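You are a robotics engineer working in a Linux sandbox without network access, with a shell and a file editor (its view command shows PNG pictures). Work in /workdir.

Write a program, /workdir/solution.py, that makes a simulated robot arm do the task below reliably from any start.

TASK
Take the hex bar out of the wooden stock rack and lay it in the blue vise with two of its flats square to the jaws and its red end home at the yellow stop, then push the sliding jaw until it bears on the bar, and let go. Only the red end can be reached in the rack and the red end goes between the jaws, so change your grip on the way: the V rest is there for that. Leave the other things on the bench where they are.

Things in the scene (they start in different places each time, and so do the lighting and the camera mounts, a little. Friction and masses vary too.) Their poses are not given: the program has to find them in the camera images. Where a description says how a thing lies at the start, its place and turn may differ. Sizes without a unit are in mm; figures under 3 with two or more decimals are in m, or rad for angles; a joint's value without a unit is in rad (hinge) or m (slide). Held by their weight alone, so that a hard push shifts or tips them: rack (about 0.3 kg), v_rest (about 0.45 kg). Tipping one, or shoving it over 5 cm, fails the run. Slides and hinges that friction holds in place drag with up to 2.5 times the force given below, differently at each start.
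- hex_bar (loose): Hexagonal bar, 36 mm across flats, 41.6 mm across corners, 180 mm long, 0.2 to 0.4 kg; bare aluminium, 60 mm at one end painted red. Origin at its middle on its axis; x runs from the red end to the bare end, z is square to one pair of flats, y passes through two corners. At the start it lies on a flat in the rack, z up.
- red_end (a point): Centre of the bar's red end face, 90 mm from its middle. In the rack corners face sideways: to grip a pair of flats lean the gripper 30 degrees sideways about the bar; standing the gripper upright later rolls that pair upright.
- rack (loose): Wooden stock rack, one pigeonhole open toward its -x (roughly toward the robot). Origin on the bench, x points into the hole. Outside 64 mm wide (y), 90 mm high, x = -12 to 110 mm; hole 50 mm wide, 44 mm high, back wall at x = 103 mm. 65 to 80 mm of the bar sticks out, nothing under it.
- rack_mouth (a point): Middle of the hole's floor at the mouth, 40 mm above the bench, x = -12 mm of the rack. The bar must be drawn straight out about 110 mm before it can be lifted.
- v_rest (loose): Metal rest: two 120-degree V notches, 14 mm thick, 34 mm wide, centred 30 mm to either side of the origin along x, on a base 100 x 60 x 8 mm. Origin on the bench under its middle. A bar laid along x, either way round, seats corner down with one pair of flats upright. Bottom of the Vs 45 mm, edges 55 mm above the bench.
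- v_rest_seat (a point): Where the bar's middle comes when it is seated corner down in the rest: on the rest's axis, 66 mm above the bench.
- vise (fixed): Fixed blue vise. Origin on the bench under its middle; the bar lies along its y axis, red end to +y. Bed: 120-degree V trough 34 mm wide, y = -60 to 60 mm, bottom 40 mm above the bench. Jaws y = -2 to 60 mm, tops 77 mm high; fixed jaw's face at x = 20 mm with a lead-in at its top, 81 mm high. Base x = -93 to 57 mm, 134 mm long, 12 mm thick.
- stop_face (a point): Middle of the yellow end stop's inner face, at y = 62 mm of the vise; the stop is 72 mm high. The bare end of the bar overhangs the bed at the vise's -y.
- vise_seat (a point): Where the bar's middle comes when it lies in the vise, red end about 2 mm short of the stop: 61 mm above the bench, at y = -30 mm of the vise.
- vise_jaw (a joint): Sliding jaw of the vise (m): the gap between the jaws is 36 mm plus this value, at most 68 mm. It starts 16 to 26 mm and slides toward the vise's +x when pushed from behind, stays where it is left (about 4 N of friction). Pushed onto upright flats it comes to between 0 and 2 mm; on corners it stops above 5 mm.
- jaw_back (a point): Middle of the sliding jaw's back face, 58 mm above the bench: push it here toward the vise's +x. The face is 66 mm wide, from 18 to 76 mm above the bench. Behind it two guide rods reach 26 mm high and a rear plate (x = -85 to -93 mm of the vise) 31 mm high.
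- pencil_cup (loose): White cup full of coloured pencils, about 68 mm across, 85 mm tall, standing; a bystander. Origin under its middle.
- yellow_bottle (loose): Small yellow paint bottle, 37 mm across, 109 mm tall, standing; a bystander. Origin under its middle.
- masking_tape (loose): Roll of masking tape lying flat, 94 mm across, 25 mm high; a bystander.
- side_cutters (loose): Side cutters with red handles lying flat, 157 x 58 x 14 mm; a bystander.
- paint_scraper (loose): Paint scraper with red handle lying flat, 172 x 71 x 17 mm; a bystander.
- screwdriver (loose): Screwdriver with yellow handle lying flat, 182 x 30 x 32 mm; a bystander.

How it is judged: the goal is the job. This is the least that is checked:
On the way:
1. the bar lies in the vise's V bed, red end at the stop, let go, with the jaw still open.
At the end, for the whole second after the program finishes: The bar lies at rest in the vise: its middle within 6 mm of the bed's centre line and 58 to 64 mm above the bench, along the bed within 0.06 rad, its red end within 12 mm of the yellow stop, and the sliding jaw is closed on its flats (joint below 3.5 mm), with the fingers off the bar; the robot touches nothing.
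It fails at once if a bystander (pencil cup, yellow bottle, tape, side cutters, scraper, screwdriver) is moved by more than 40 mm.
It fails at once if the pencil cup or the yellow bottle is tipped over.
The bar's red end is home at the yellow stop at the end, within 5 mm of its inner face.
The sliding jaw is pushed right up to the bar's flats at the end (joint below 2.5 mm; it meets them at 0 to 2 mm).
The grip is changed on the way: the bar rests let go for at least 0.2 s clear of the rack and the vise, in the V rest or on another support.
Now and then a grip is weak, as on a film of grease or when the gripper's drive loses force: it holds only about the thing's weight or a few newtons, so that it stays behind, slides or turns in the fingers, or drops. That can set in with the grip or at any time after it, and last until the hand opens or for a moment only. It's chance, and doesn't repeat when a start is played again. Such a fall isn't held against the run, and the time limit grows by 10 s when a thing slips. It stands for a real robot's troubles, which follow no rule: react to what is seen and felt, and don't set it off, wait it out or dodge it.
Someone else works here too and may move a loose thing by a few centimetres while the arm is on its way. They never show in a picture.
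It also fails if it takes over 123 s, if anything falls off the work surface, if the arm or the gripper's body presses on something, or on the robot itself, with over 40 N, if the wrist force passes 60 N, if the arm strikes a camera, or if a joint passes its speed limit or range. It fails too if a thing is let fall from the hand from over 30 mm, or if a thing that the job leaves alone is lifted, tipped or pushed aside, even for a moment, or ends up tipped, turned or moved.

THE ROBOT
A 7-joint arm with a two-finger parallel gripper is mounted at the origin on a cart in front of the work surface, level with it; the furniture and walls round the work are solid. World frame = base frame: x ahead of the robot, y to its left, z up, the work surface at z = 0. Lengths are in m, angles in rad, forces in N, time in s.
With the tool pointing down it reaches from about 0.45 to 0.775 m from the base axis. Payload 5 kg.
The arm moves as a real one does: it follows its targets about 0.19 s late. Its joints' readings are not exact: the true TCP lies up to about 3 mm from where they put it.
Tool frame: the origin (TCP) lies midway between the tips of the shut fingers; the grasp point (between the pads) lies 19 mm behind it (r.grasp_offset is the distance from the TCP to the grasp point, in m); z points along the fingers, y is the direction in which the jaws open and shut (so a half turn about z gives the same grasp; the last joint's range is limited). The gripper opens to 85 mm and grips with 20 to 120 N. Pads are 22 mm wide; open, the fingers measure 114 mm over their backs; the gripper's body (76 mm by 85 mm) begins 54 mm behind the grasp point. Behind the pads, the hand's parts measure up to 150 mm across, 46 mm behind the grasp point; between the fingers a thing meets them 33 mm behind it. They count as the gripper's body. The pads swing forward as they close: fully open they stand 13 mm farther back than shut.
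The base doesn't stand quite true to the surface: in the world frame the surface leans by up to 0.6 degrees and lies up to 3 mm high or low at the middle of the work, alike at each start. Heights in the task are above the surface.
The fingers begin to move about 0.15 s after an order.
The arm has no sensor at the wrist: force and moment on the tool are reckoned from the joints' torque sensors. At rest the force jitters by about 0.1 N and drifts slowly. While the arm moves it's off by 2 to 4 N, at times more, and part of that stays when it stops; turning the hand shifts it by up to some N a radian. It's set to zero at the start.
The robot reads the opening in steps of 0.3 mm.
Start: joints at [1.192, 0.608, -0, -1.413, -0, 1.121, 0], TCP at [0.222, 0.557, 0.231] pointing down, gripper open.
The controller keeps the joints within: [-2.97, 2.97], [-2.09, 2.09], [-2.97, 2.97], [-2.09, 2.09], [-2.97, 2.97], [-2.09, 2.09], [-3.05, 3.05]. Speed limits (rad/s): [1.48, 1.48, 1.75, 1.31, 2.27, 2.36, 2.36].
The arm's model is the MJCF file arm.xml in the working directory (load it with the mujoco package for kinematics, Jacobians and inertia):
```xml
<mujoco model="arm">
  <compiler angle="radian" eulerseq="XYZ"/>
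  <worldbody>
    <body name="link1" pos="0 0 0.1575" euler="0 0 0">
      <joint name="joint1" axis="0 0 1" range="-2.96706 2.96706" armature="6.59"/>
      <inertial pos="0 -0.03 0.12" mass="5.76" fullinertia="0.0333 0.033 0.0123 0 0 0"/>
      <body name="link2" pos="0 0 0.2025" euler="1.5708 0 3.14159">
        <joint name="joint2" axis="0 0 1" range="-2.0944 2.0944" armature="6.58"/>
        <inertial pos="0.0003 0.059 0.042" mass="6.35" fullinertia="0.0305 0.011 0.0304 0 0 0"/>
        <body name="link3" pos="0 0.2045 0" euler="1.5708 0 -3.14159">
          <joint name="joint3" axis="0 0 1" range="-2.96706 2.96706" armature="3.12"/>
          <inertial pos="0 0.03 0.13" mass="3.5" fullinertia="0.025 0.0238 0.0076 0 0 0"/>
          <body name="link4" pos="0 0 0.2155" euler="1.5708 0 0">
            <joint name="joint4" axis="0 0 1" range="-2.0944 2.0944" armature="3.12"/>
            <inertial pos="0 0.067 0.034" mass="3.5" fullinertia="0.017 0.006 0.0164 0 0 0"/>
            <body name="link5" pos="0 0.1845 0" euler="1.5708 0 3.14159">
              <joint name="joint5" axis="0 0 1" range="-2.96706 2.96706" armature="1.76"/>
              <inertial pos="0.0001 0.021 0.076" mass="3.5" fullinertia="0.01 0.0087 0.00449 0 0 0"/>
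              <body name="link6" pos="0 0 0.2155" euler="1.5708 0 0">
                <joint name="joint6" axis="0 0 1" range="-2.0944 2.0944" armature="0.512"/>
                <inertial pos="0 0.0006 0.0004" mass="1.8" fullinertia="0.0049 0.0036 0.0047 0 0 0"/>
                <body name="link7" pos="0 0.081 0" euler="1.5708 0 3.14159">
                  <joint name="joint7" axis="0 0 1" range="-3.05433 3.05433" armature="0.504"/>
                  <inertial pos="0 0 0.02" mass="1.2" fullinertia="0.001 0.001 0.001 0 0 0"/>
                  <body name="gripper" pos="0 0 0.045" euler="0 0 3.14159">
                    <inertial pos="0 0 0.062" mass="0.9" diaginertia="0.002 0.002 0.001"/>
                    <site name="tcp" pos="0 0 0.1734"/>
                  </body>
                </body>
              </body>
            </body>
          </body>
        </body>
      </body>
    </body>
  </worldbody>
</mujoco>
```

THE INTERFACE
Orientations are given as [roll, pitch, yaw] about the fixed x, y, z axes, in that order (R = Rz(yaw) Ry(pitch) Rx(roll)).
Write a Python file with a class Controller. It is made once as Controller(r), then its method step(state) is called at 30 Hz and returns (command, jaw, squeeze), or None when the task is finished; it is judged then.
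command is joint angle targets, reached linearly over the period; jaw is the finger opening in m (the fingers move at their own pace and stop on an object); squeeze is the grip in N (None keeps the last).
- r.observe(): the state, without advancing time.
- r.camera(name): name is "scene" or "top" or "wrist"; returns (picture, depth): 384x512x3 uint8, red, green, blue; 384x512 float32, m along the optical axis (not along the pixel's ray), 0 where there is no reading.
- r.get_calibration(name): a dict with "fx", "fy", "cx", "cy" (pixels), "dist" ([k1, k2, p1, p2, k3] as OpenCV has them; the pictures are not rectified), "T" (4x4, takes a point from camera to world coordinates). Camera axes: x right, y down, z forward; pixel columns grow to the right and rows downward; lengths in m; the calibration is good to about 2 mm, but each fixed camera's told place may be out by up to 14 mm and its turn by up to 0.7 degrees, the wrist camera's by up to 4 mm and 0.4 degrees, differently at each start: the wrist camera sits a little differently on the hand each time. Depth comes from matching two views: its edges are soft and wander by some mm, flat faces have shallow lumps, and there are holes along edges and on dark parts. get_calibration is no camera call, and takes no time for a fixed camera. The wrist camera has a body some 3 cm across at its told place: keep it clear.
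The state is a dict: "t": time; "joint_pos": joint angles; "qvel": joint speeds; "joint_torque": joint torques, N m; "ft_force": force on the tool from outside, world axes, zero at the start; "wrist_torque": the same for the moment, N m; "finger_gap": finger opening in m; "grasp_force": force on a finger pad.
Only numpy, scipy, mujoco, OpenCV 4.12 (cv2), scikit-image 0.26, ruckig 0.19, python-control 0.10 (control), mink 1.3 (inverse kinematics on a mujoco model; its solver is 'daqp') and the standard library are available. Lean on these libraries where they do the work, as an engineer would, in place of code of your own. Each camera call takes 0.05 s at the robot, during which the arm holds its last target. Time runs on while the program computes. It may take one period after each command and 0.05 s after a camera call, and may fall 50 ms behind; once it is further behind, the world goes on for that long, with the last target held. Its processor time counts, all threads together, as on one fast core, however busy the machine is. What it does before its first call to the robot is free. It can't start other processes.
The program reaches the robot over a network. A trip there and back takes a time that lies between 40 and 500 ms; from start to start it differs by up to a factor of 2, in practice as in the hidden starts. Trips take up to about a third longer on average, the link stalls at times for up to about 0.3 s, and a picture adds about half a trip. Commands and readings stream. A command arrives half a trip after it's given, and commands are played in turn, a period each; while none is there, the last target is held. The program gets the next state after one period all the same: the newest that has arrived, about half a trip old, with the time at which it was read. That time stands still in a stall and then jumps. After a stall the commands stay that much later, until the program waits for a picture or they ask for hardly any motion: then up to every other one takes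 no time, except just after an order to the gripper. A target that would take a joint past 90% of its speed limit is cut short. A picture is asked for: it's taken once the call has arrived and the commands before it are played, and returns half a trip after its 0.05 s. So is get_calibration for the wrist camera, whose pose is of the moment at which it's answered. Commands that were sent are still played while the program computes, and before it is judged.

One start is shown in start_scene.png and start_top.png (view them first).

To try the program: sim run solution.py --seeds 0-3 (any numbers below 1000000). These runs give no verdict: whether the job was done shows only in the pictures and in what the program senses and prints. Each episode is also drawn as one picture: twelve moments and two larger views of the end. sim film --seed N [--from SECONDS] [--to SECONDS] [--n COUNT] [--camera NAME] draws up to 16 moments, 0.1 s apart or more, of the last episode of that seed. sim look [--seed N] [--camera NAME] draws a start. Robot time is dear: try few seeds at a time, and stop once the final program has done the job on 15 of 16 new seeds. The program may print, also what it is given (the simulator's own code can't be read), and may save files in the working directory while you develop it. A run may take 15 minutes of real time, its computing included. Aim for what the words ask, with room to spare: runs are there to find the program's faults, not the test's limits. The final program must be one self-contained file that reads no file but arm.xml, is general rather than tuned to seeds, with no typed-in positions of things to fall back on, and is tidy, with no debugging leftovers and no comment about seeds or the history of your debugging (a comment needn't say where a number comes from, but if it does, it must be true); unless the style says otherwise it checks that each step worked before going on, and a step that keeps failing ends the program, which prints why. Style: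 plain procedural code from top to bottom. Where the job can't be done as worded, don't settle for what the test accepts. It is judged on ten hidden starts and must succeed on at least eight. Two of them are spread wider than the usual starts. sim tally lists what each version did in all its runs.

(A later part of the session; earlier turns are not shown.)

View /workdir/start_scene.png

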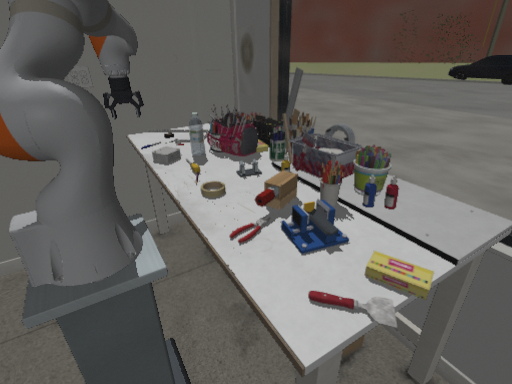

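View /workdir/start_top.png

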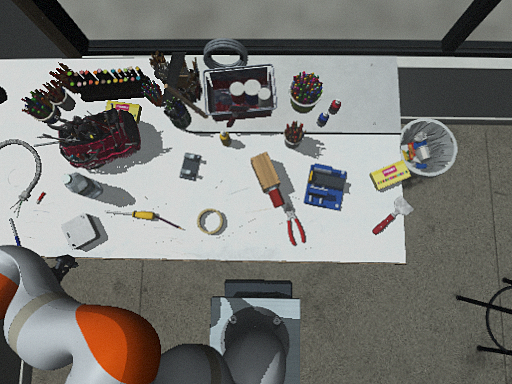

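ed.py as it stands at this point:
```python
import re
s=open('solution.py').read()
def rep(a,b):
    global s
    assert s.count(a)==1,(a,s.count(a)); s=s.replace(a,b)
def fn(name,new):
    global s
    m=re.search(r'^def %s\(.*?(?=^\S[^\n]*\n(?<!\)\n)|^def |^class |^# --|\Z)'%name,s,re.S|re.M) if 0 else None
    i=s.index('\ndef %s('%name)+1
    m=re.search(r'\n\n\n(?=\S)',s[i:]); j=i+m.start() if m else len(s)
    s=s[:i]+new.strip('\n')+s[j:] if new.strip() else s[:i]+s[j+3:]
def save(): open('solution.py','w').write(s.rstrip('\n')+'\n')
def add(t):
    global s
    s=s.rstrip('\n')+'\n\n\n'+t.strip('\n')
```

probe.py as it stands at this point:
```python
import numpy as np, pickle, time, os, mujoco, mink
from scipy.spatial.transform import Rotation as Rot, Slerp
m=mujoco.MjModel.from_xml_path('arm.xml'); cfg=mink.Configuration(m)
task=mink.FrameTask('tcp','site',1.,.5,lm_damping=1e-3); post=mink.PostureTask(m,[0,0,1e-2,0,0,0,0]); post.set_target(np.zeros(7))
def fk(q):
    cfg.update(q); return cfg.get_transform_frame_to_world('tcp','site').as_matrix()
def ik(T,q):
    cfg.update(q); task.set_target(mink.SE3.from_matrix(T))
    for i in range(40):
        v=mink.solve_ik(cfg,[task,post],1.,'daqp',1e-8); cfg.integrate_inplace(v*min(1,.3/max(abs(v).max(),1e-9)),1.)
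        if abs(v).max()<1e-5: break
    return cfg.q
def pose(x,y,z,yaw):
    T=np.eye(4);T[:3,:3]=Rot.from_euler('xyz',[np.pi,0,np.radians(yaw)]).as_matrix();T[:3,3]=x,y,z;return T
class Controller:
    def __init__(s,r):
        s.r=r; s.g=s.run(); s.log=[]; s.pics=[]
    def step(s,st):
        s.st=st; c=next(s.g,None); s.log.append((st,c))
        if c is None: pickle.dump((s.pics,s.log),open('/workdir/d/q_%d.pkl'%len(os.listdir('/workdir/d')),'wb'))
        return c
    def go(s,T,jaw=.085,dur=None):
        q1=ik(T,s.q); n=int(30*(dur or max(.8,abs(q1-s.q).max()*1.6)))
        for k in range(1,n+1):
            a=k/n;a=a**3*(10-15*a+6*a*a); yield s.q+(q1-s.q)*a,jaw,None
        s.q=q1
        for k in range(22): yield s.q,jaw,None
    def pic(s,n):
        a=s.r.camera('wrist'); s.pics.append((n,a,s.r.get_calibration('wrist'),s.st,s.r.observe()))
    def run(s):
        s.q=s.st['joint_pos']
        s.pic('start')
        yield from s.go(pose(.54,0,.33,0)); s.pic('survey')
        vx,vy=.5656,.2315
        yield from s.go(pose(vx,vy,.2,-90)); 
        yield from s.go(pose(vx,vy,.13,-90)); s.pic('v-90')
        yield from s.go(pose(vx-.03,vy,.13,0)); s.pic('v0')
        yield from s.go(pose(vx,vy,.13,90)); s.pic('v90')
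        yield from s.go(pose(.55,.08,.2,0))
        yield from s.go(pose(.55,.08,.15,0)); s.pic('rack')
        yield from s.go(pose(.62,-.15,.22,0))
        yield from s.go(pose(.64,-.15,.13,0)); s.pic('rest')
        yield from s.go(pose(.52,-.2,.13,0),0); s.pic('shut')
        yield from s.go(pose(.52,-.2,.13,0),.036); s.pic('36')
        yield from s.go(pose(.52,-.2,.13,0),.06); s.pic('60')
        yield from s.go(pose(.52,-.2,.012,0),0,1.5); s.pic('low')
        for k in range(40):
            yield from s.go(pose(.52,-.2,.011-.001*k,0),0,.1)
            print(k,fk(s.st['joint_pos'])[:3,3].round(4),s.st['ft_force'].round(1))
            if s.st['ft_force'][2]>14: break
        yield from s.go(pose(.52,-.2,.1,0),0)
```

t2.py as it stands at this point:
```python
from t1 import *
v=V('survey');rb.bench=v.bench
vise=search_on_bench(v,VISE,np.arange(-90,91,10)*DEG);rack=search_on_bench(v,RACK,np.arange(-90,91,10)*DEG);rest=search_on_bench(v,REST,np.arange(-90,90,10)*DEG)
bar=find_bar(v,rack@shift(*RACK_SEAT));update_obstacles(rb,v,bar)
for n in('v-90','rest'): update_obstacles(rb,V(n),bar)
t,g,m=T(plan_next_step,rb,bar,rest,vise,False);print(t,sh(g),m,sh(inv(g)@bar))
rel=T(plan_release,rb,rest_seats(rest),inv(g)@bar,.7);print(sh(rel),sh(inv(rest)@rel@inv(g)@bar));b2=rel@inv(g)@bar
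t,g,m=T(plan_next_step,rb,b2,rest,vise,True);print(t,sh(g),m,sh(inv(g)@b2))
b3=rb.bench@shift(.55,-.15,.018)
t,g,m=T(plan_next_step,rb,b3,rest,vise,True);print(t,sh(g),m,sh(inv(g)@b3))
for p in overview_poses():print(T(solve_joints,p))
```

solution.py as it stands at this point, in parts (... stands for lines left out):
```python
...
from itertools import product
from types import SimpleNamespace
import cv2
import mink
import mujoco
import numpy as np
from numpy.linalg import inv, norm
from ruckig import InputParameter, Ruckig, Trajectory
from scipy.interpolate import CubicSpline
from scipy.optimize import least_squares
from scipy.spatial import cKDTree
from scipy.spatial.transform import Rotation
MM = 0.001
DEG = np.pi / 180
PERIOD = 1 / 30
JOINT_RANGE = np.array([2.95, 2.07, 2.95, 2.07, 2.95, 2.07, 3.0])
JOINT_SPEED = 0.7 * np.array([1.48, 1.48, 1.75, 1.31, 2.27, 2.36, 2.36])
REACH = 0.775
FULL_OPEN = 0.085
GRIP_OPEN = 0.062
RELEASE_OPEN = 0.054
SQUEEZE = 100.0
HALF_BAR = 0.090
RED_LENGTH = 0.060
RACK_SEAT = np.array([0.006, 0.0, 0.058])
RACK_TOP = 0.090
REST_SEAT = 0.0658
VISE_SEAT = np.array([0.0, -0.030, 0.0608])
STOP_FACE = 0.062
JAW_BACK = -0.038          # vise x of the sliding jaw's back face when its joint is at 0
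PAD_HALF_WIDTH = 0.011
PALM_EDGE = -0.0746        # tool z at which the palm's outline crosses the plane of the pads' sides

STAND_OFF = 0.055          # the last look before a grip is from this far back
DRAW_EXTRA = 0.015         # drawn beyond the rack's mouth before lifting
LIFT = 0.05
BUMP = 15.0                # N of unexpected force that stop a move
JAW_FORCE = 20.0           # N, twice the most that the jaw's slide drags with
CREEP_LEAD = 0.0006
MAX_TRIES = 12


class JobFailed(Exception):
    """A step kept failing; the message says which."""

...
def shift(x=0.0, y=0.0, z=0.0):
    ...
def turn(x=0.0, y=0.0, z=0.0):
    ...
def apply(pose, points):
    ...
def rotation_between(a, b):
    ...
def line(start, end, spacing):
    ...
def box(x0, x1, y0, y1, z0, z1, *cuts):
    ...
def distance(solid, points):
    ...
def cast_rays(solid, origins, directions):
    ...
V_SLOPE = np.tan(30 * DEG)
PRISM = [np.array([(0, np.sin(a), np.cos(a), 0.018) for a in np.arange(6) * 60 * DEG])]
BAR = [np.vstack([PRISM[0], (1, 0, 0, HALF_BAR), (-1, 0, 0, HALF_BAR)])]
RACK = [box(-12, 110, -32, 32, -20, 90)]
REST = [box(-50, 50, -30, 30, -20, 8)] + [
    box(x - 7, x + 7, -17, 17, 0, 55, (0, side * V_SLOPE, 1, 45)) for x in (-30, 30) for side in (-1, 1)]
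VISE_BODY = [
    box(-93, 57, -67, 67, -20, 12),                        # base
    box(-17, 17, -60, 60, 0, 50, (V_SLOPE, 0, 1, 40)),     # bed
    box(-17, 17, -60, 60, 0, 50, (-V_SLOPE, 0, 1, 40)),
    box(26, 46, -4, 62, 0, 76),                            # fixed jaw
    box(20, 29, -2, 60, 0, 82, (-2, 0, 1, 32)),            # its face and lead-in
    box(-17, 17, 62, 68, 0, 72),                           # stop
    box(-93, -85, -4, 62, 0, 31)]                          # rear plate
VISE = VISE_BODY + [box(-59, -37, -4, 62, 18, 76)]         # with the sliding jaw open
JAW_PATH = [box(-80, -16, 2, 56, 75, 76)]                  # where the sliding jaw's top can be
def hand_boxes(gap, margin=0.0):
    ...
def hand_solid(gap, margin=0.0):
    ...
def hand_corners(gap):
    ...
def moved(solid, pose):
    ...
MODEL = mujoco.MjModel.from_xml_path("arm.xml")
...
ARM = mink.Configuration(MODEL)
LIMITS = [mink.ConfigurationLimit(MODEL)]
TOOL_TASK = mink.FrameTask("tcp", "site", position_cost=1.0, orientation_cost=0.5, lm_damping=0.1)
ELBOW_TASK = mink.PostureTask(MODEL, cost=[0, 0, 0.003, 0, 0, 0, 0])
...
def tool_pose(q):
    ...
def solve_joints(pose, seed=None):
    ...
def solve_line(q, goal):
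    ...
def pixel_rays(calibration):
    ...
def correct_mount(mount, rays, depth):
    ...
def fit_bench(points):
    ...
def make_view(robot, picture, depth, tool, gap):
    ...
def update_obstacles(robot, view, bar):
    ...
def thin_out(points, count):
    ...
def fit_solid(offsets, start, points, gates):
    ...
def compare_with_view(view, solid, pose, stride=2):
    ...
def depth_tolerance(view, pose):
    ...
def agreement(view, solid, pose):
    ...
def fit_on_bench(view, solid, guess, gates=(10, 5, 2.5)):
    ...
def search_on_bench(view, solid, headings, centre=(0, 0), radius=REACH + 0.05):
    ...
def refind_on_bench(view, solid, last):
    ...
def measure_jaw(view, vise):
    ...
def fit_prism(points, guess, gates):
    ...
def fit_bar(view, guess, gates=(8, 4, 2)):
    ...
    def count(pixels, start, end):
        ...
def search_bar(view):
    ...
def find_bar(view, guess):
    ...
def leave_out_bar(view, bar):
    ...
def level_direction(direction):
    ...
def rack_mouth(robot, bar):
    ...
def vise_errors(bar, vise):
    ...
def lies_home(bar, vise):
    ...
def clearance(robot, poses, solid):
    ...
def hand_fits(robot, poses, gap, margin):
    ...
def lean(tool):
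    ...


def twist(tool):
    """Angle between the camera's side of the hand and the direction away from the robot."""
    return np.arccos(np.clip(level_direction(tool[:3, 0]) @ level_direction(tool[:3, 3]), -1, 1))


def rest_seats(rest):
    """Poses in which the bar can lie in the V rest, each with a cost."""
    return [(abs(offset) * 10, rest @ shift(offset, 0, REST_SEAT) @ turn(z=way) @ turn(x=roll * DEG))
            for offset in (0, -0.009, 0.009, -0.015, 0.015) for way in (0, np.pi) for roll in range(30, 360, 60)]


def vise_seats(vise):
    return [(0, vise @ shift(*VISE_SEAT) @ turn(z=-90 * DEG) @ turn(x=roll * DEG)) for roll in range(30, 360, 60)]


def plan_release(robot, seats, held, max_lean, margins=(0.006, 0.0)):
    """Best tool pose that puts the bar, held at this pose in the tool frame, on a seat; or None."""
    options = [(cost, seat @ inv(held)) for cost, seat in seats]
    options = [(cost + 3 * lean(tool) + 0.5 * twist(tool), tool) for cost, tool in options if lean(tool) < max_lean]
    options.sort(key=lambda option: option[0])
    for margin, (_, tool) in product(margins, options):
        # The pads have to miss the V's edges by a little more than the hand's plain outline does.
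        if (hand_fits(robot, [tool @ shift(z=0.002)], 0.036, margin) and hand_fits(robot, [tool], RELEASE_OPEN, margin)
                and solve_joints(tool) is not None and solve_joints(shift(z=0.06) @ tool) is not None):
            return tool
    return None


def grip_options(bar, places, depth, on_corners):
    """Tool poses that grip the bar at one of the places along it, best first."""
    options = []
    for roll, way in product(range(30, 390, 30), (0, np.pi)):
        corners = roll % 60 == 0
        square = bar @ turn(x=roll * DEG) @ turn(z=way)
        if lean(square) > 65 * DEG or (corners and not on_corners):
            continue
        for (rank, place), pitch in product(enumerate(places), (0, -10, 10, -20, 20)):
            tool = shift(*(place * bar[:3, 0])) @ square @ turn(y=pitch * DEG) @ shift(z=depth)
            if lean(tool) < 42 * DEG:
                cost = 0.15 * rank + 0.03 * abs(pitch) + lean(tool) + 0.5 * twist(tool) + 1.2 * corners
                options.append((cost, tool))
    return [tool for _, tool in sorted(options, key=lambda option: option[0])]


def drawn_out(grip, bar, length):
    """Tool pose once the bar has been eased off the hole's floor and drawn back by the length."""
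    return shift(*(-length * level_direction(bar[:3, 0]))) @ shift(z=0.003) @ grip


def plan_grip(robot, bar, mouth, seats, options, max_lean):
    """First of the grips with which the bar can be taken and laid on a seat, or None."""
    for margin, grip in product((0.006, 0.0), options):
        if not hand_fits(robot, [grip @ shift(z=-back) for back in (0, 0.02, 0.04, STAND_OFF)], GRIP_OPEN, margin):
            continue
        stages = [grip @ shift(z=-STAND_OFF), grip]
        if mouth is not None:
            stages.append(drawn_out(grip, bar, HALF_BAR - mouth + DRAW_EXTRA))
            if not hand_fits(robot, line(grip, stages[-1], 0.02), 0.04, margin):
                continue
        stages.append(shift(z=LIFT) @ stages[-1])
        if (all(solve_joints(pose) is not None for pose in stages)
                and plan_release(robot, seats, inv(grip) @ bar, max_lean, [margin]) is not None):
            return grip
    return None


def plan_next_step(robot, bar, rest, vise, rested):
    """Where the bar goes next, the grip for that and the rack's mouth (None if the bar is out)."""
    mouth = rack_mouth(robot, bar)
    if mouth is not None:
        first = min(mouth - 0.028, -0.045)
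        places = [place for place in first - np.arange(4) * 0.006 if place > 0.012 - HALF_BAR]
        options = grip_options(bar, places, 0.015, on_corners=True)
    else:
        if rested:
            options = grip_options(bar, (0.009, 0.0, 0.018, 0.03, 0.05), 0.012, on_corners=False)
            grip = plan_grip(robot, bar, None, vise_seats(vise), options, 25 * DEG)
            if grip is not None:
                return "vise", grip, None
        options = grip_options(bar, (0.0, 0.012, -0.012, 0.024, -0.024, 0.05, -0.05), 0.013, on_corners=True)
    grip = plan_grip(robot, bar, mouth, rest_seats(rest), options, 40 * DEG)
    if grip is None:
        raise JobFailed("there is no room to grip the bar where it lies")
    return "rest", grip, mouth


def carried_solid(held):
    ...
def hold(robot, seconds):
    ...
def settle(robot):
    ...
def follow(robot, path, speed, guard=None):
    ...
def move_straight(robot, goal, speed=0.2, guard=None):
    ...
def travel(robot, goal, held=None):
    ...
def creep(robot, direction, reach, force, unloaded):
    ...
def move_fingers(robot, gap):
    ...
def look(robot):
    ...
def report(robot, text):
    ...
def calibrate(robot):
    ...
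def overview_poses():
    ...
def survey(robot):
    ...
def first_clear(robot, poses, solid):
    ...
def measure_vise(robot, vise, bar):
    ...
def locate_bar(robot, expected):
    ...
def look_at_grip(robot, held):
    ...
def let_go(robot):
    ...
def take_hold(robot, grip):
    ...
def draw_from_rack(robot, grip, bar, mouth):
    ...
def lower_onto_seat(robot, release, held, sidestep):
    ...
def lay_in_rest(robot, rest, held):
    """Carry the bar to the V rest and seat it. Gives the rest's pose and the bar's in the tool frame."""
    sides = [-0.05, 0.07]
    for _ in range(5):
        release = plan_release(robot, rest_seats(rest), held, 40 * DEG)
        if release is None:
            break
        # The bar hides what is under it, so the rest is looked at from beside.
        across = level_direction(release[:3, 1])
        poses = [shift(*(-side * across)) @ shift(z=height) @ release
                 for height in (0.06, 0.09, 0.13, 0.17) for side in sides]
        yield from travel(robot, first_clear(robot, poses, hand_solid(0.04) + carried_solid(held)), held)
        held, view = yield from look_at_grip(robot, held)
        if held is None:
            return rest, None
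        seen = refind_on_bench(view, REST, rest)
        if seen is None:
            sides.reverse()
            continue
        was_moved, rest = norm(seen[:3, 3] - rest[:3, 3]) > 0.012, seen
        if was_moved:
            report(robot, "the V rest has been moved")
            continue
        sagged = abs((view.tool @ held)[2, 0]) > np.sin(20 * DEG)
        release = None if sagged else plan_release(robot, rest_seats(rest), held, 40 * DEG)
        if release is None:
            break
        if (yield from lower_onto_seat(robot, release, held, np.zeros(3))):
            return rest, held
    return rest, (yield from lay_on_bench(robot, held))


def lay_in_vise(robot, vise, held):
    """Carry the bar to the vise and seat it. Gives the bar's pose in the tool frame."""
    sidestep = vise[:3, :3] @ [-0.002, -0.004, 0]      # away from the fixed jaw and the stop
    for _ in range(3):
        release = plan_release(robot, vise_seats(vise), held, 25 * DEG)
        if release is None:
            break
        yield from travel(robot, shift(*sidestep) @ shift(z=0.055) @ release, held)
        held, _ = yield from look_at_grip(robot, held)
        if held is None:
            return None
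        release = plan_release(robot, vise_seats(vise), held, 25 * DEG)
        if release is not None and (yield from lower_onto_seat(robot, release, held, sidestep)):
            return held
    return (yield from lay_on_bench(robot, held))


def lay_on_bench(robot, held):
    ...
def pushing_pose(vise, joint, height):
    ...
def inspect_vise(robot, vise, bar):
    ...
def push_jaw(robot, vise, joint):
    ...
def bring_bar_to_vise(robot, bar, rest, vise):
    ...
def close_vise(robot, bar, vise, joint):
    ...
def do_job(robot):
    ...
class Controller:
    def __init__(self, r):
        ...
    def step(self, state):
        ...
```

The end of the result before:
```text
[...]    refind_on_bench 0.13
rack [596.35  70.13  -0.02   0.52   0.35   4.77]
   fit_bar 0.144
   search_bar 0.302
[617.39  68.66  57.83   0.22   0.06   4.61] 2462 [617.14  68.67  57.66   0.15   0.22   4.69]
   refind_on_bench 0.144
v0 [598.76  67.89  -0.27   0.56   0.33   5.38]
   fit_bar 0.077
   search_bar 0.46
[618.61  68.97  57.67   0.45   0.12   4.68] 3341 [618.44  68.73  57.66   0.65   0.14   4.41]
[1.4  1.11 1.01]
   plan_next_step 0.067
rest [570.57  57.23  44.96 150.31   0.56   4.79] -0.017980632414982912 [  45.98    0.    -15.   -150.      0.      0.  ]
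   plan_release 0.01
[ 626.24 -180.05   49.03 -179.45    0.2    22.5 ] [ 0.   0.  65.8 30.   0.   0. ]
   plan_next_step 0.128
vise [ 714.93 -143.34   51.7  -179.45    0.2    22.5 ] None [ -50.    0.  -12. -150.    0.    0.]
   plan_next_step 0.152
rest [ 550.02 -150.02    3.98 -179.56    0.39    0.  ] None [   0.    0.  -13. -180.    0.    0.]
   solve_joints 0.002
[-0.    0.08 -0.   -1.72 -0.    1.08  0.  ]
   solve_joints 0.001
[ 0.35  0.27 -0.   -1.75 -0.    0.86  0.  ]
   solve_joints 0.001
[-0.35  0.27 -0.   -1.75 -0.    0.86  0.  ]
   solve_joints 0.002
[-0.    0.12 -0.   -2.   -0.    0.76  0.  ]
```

```bash
cd /workdir; cat > e2.py <<'E'
from ed import *
fn('rest_seats','''
def seats(target, fixture, held):
    """Poses in which the bar can lie in the "rest" or the "vise", each with a cost."""
    rolls = [turn(x=roll * DEG) for roll in range(30, 360, 60)]
    if target == "vise":
        return [(0, fixture @ shift(*VISE_SEAT) @ turn(z=-90 * DEG) @ roll) for roll in rolls]
    options = []
    for offset, way in product((0, -0.008, 0.008, -0.014, 0.014), (0, np.pi)):
        seat = shift(offset, 0, REST_SEAT) @ turn(z=way)
        pads = apply(seat @ inv(held), np.array([0, 0, -0.01]))[0]
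        beside_notch = abs(abs(pads) - 0.030) < 0.021
        options += [(10 * abs(offset) + 0.3 * beside_notch, fixture @ seat @ roll) for roll in rolls]
    return options
''')
fn('vise_seats','')
fn('plan_release','''
def plan_release(robot, target, fixture, held, margins=MARGINS):
    """Best tool pose that seats the bar, which is held at this pose in the tool frame; or None."""
    options = [(cost, seat @ inv(held)) for cost, seat in seats(target, fixture, held)]
    options = [(cost + 3 * lean(tool) + 0.5 * twist(tool), tool) for cost, tool in options if lean(tool) < MAX_LEAN]
    options.sort(key=lambda option: option[0])
    for margin, (_, tool) in product(margins, options):
        if (hand_fits(robot, [tool], 0.040, margin) and hand_fits(robot, [tool], RELEASE_OPEN, margin)
                and solve_joints(tool) is not None and solve_joints(shift(z=0.06) @ tool) is not None):
            return tool
    return None
''')
import ed
ed.s=ed.s.replace('rest_seats(rest), held, 40 * DEG','"rest", rest, held').replace('vise_seats(vise), held, 25 * DEG','"vise", vise, held')
rep('plan_grip(robot, bar, mouth, seats, options, max_lean)','plan_grip(robot, bar, mouth, target, fixture, options)')
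rep('product((0.006, 0.0), options)','product(MARGINS, options)')
rep('plan_release(robot, seats, inv(grip) @ bar, max_lean, [margin])','plan_release(robot, target, fixture, inv(grip) @ bar, [margin])')
rep('vise_seats(vise), options, 25 * DEG','"vise", vise, options')
rep('rest_seats(rest), options, 40 * DEG','"rest", rest, options')
rep('lean(tool) < 42 * DEG','lean(tool) < MAX_LEAN')
rep('0.05), 0.012, on','0.05), 0.010, on');rep('-0.05), 0.013, on','-0.05), 0.011, on')
rep("LIFT = 0.05\n","LIFT = 0.05\nMAX_LEAN = 42 * DEG\nMARGINS = (0.006, 0.0)     # room around the hand: what is wanted, then what will do\n")
save()
E
python e2.py; sed -i 's/rest_seats(rest),inv(g)@bar,.7/"rest",rest,inv(g)@bar/' t2.py; OMP_NUM_THREADS=1 OPENBLAS_NUM_THREADS=1 python t2.py
cat > rec.txt <<'E'


import pickle as _p, os as _o, time as _t
_mv=make_view; _REC={'pics':[],'log':[]}
def make_view(robot,picture,depth,tool,gap):
    _REC['pics'].append((robot.state['t'],picture,depth,tool,gap,robot.obstacles)); _REC['cal']=(robot.mount,robot.matrix,robot.rays)
    return _mv(robot,picture,depth,tool,gap)
def _sh(p): return None if p is None else np.round(np.r_[p[:3,3]*1e3,Rotation.from_matrix(p[:3,:3]).as_euler('xyz',degrees=True)],1).tolist()
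_lg=look_at_grip
def look_at_grip(robot,held):
    s,v=yield from _lg(robot,held)
    report(robot,f'   held {_sh(held)} -> {_sh(s)} gap {robot.state["finger_gap"]*1e3:.1f} F {robot.state["grasp_force"]:.0f}'); return s,v
_lh=lies_home
def lies_home(b,v):
    print('          home',np.round(np.array(vise_errors(b,v))*[1e3,1e3,1e3,57.3,57.3],1)); return _lh(b,v)
_C=Controller
class Controller(_C):
    def step(self,st):
        try: c=super().step(st)
        except Exception:
            import traceback; print(traceback.format_exc()); c=None
        _REC['log'].append((st,c))
        if c is None:
            n='/workdir/d/r_%03d.pkl'%len(_o.listdir('/workdir/d')); print(n,'delay',round(self.robot.delay,2)); _p.dump(_REC,open(n,'wb'))
        return c
E
cat solution.py rec.txt > dev.py; sim run dev.py --seeds 1
```

```text
[1.4  1.11 1.01]
   plan_next_step 0.044
rest [570.57  57.23  44.96 150.31   0.56   4.79] -0.017980632414982912 [  45.98    0.    -15.   -150.      0.      0.  ]
   plan_release 0.008
[ 618.85 -183.11   49.06 -179.45    0.2    22.5 ] [-8.   0.  65.8 30.   0.   0. ]
   plan_next_step 0.023
vise [ 669.68 -162.11   53.87 -179.45    0.2    22.5 ] None [  -9.    0.  -10. -150.    0.    0.]
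   plan_next_step 0.085
rest [ 550.03 -150.03    5.98 -179.56    0.39    0.  ] None [   0.    0.  -11. -180.    0.    0.]
   solve_joints 0.001
[-0.    0.08 -0.   -1.72 -0.    1.08  0.  ]
   solve_joints 0.001
[ 0.35  0.27 -0.   -1.75 -0.    0.86  0.  ]
   solve_joints 0.001
[-0.35  0.27 -0.   -1.75 -0.    0.86  0.  ]
   solve_joints 0.001
[-0.    0.12 -0.   -2.   -0.    0.76  0.  ]
seed 1: ran (73.93 s, 3.71 s of it while the program computed)
  peaks (forces smoothed over 0.04 s; joint_speed as a share of its limit): {'wrist_N': 31.85, 'joint_speed': 0.7}
  printed:
      9.4 s  taking the bar to the rest
     13.7 s     held [45.0, -0.0, -15.0, -150.0, 0.0, 0.0] -> [45.2, -0.3, -14.5, -149.7, 0.0, 0.2] gap 34.5 F 100
     13.7 s  drawing: slid 0.2 mm, sagged -0.1 deg
     20.1 s     held [45.2, -0.3, -14.5, -149.7, 0.0, 0.2] -> [45.2, -0.2, -14.5, -149.9, 0.1, 0.2] gap 34.5 F 100
     25.0 s  touched down -0.4 mm
     27.7 s  taking the bar to the vise
     35.2 s     held [-9.0, -0.0, -10.0, -150.0, 0.0, 0.0] -> [-8.5, -0.3, -9.7, -149.8, -0.1, -0.1] gap 34.8 F 49
     42.0 s     held [-8.5, -0.3, -9.7, -149.8, -0.1, -0.1] -> [-6.7, -0.3, -12.2, -149.8, 0.0, -0.1] gap 35.2 F 49
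              home [ 1.  -0.2  5.2  0.5 -0.1]
     46.2 s  the bar is not home in the vise
     49.0 s  taking the bar to the vise
     52.9 s     held [9.0, 0.0, -10.0, -150.0, 0.0, -180.0] -> [9.2, -0.5, -9.5, -150.2, -0.0, 180.0] gap 34.5 F 69
     56.6 s  touched down 0.6 mm
              home [ 0.8 -0.2  0.2  0.1 -0. ]
     72.2 s  jaw at -1.0 mm, red end 0.3 mm from the stop
              home [3.1 0.9 0.3 0.7 0. ]
     72.2 s  done
    /workdir/d/r_003.pkl delay 0.5
seed 1 drawn, picture: /workdir/pics/film_4_1.png
1 run
```

View /workdir/pics/film_4_1.png

```bash
cd /workdir; cat > v.py <<'E'
import sys,pickle,numpy as np,cv2
from solution import *
import matplotlib; matplotlib.use('Agg'); import matplotlib.pyplot as plt
R=pickle.load(open('d/r_%03d.pkl'%int(sys.argv[1]),'rb'))
ims=[]
for i,(t,im,*_) in enumerate(R['pics']):
    im=np.uint8(np.clip(im[...,::-1]*(200/np.percentile(im,95)),0,255)).copy();cv2.putText(im,'%d t=%.1f'%(i,t),(5,20),0,.7,(0,255,0),2);ims.append(im)
while len(ims)%4: ims.append(ims[0]*0)
cv2.imwrite('m.png',np.vstack([np.hstack(ims[k:k+4]) for k in range(0,len(ims),4)]))
log=R['log'][:-1];t=[s['t'] for s,c in log]
fig,ax=plt.subplots(4,1,figsize=(20,13),sharex=True)
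ax[0].plot(t,[s['ft_force'] for s,c in log]);ax[1].plot(t,[tool_pose(s['joint_pos'])[:3,3] for s,c in log]);ax[2].plot(t,[(s['finger_gap']*1e3,s['grasp_force'],c[1]*1e3) for s,c in log]);ax[3].plot(t,[s['wrist_torque'] for s,c in log]);ax[3].set_ylim(-1.5,1.5)
for a in ax:a.grid()
if len(sys.argv)>2: ax[0].set_xlim(float(sys.argv[2]),float(sys.argv[3]))
plt.tight_layout();plt.savefig('m2.png',dpi=85)
E
python v.py 3
```

View /workdir/m.png

View /workdir/m2.png

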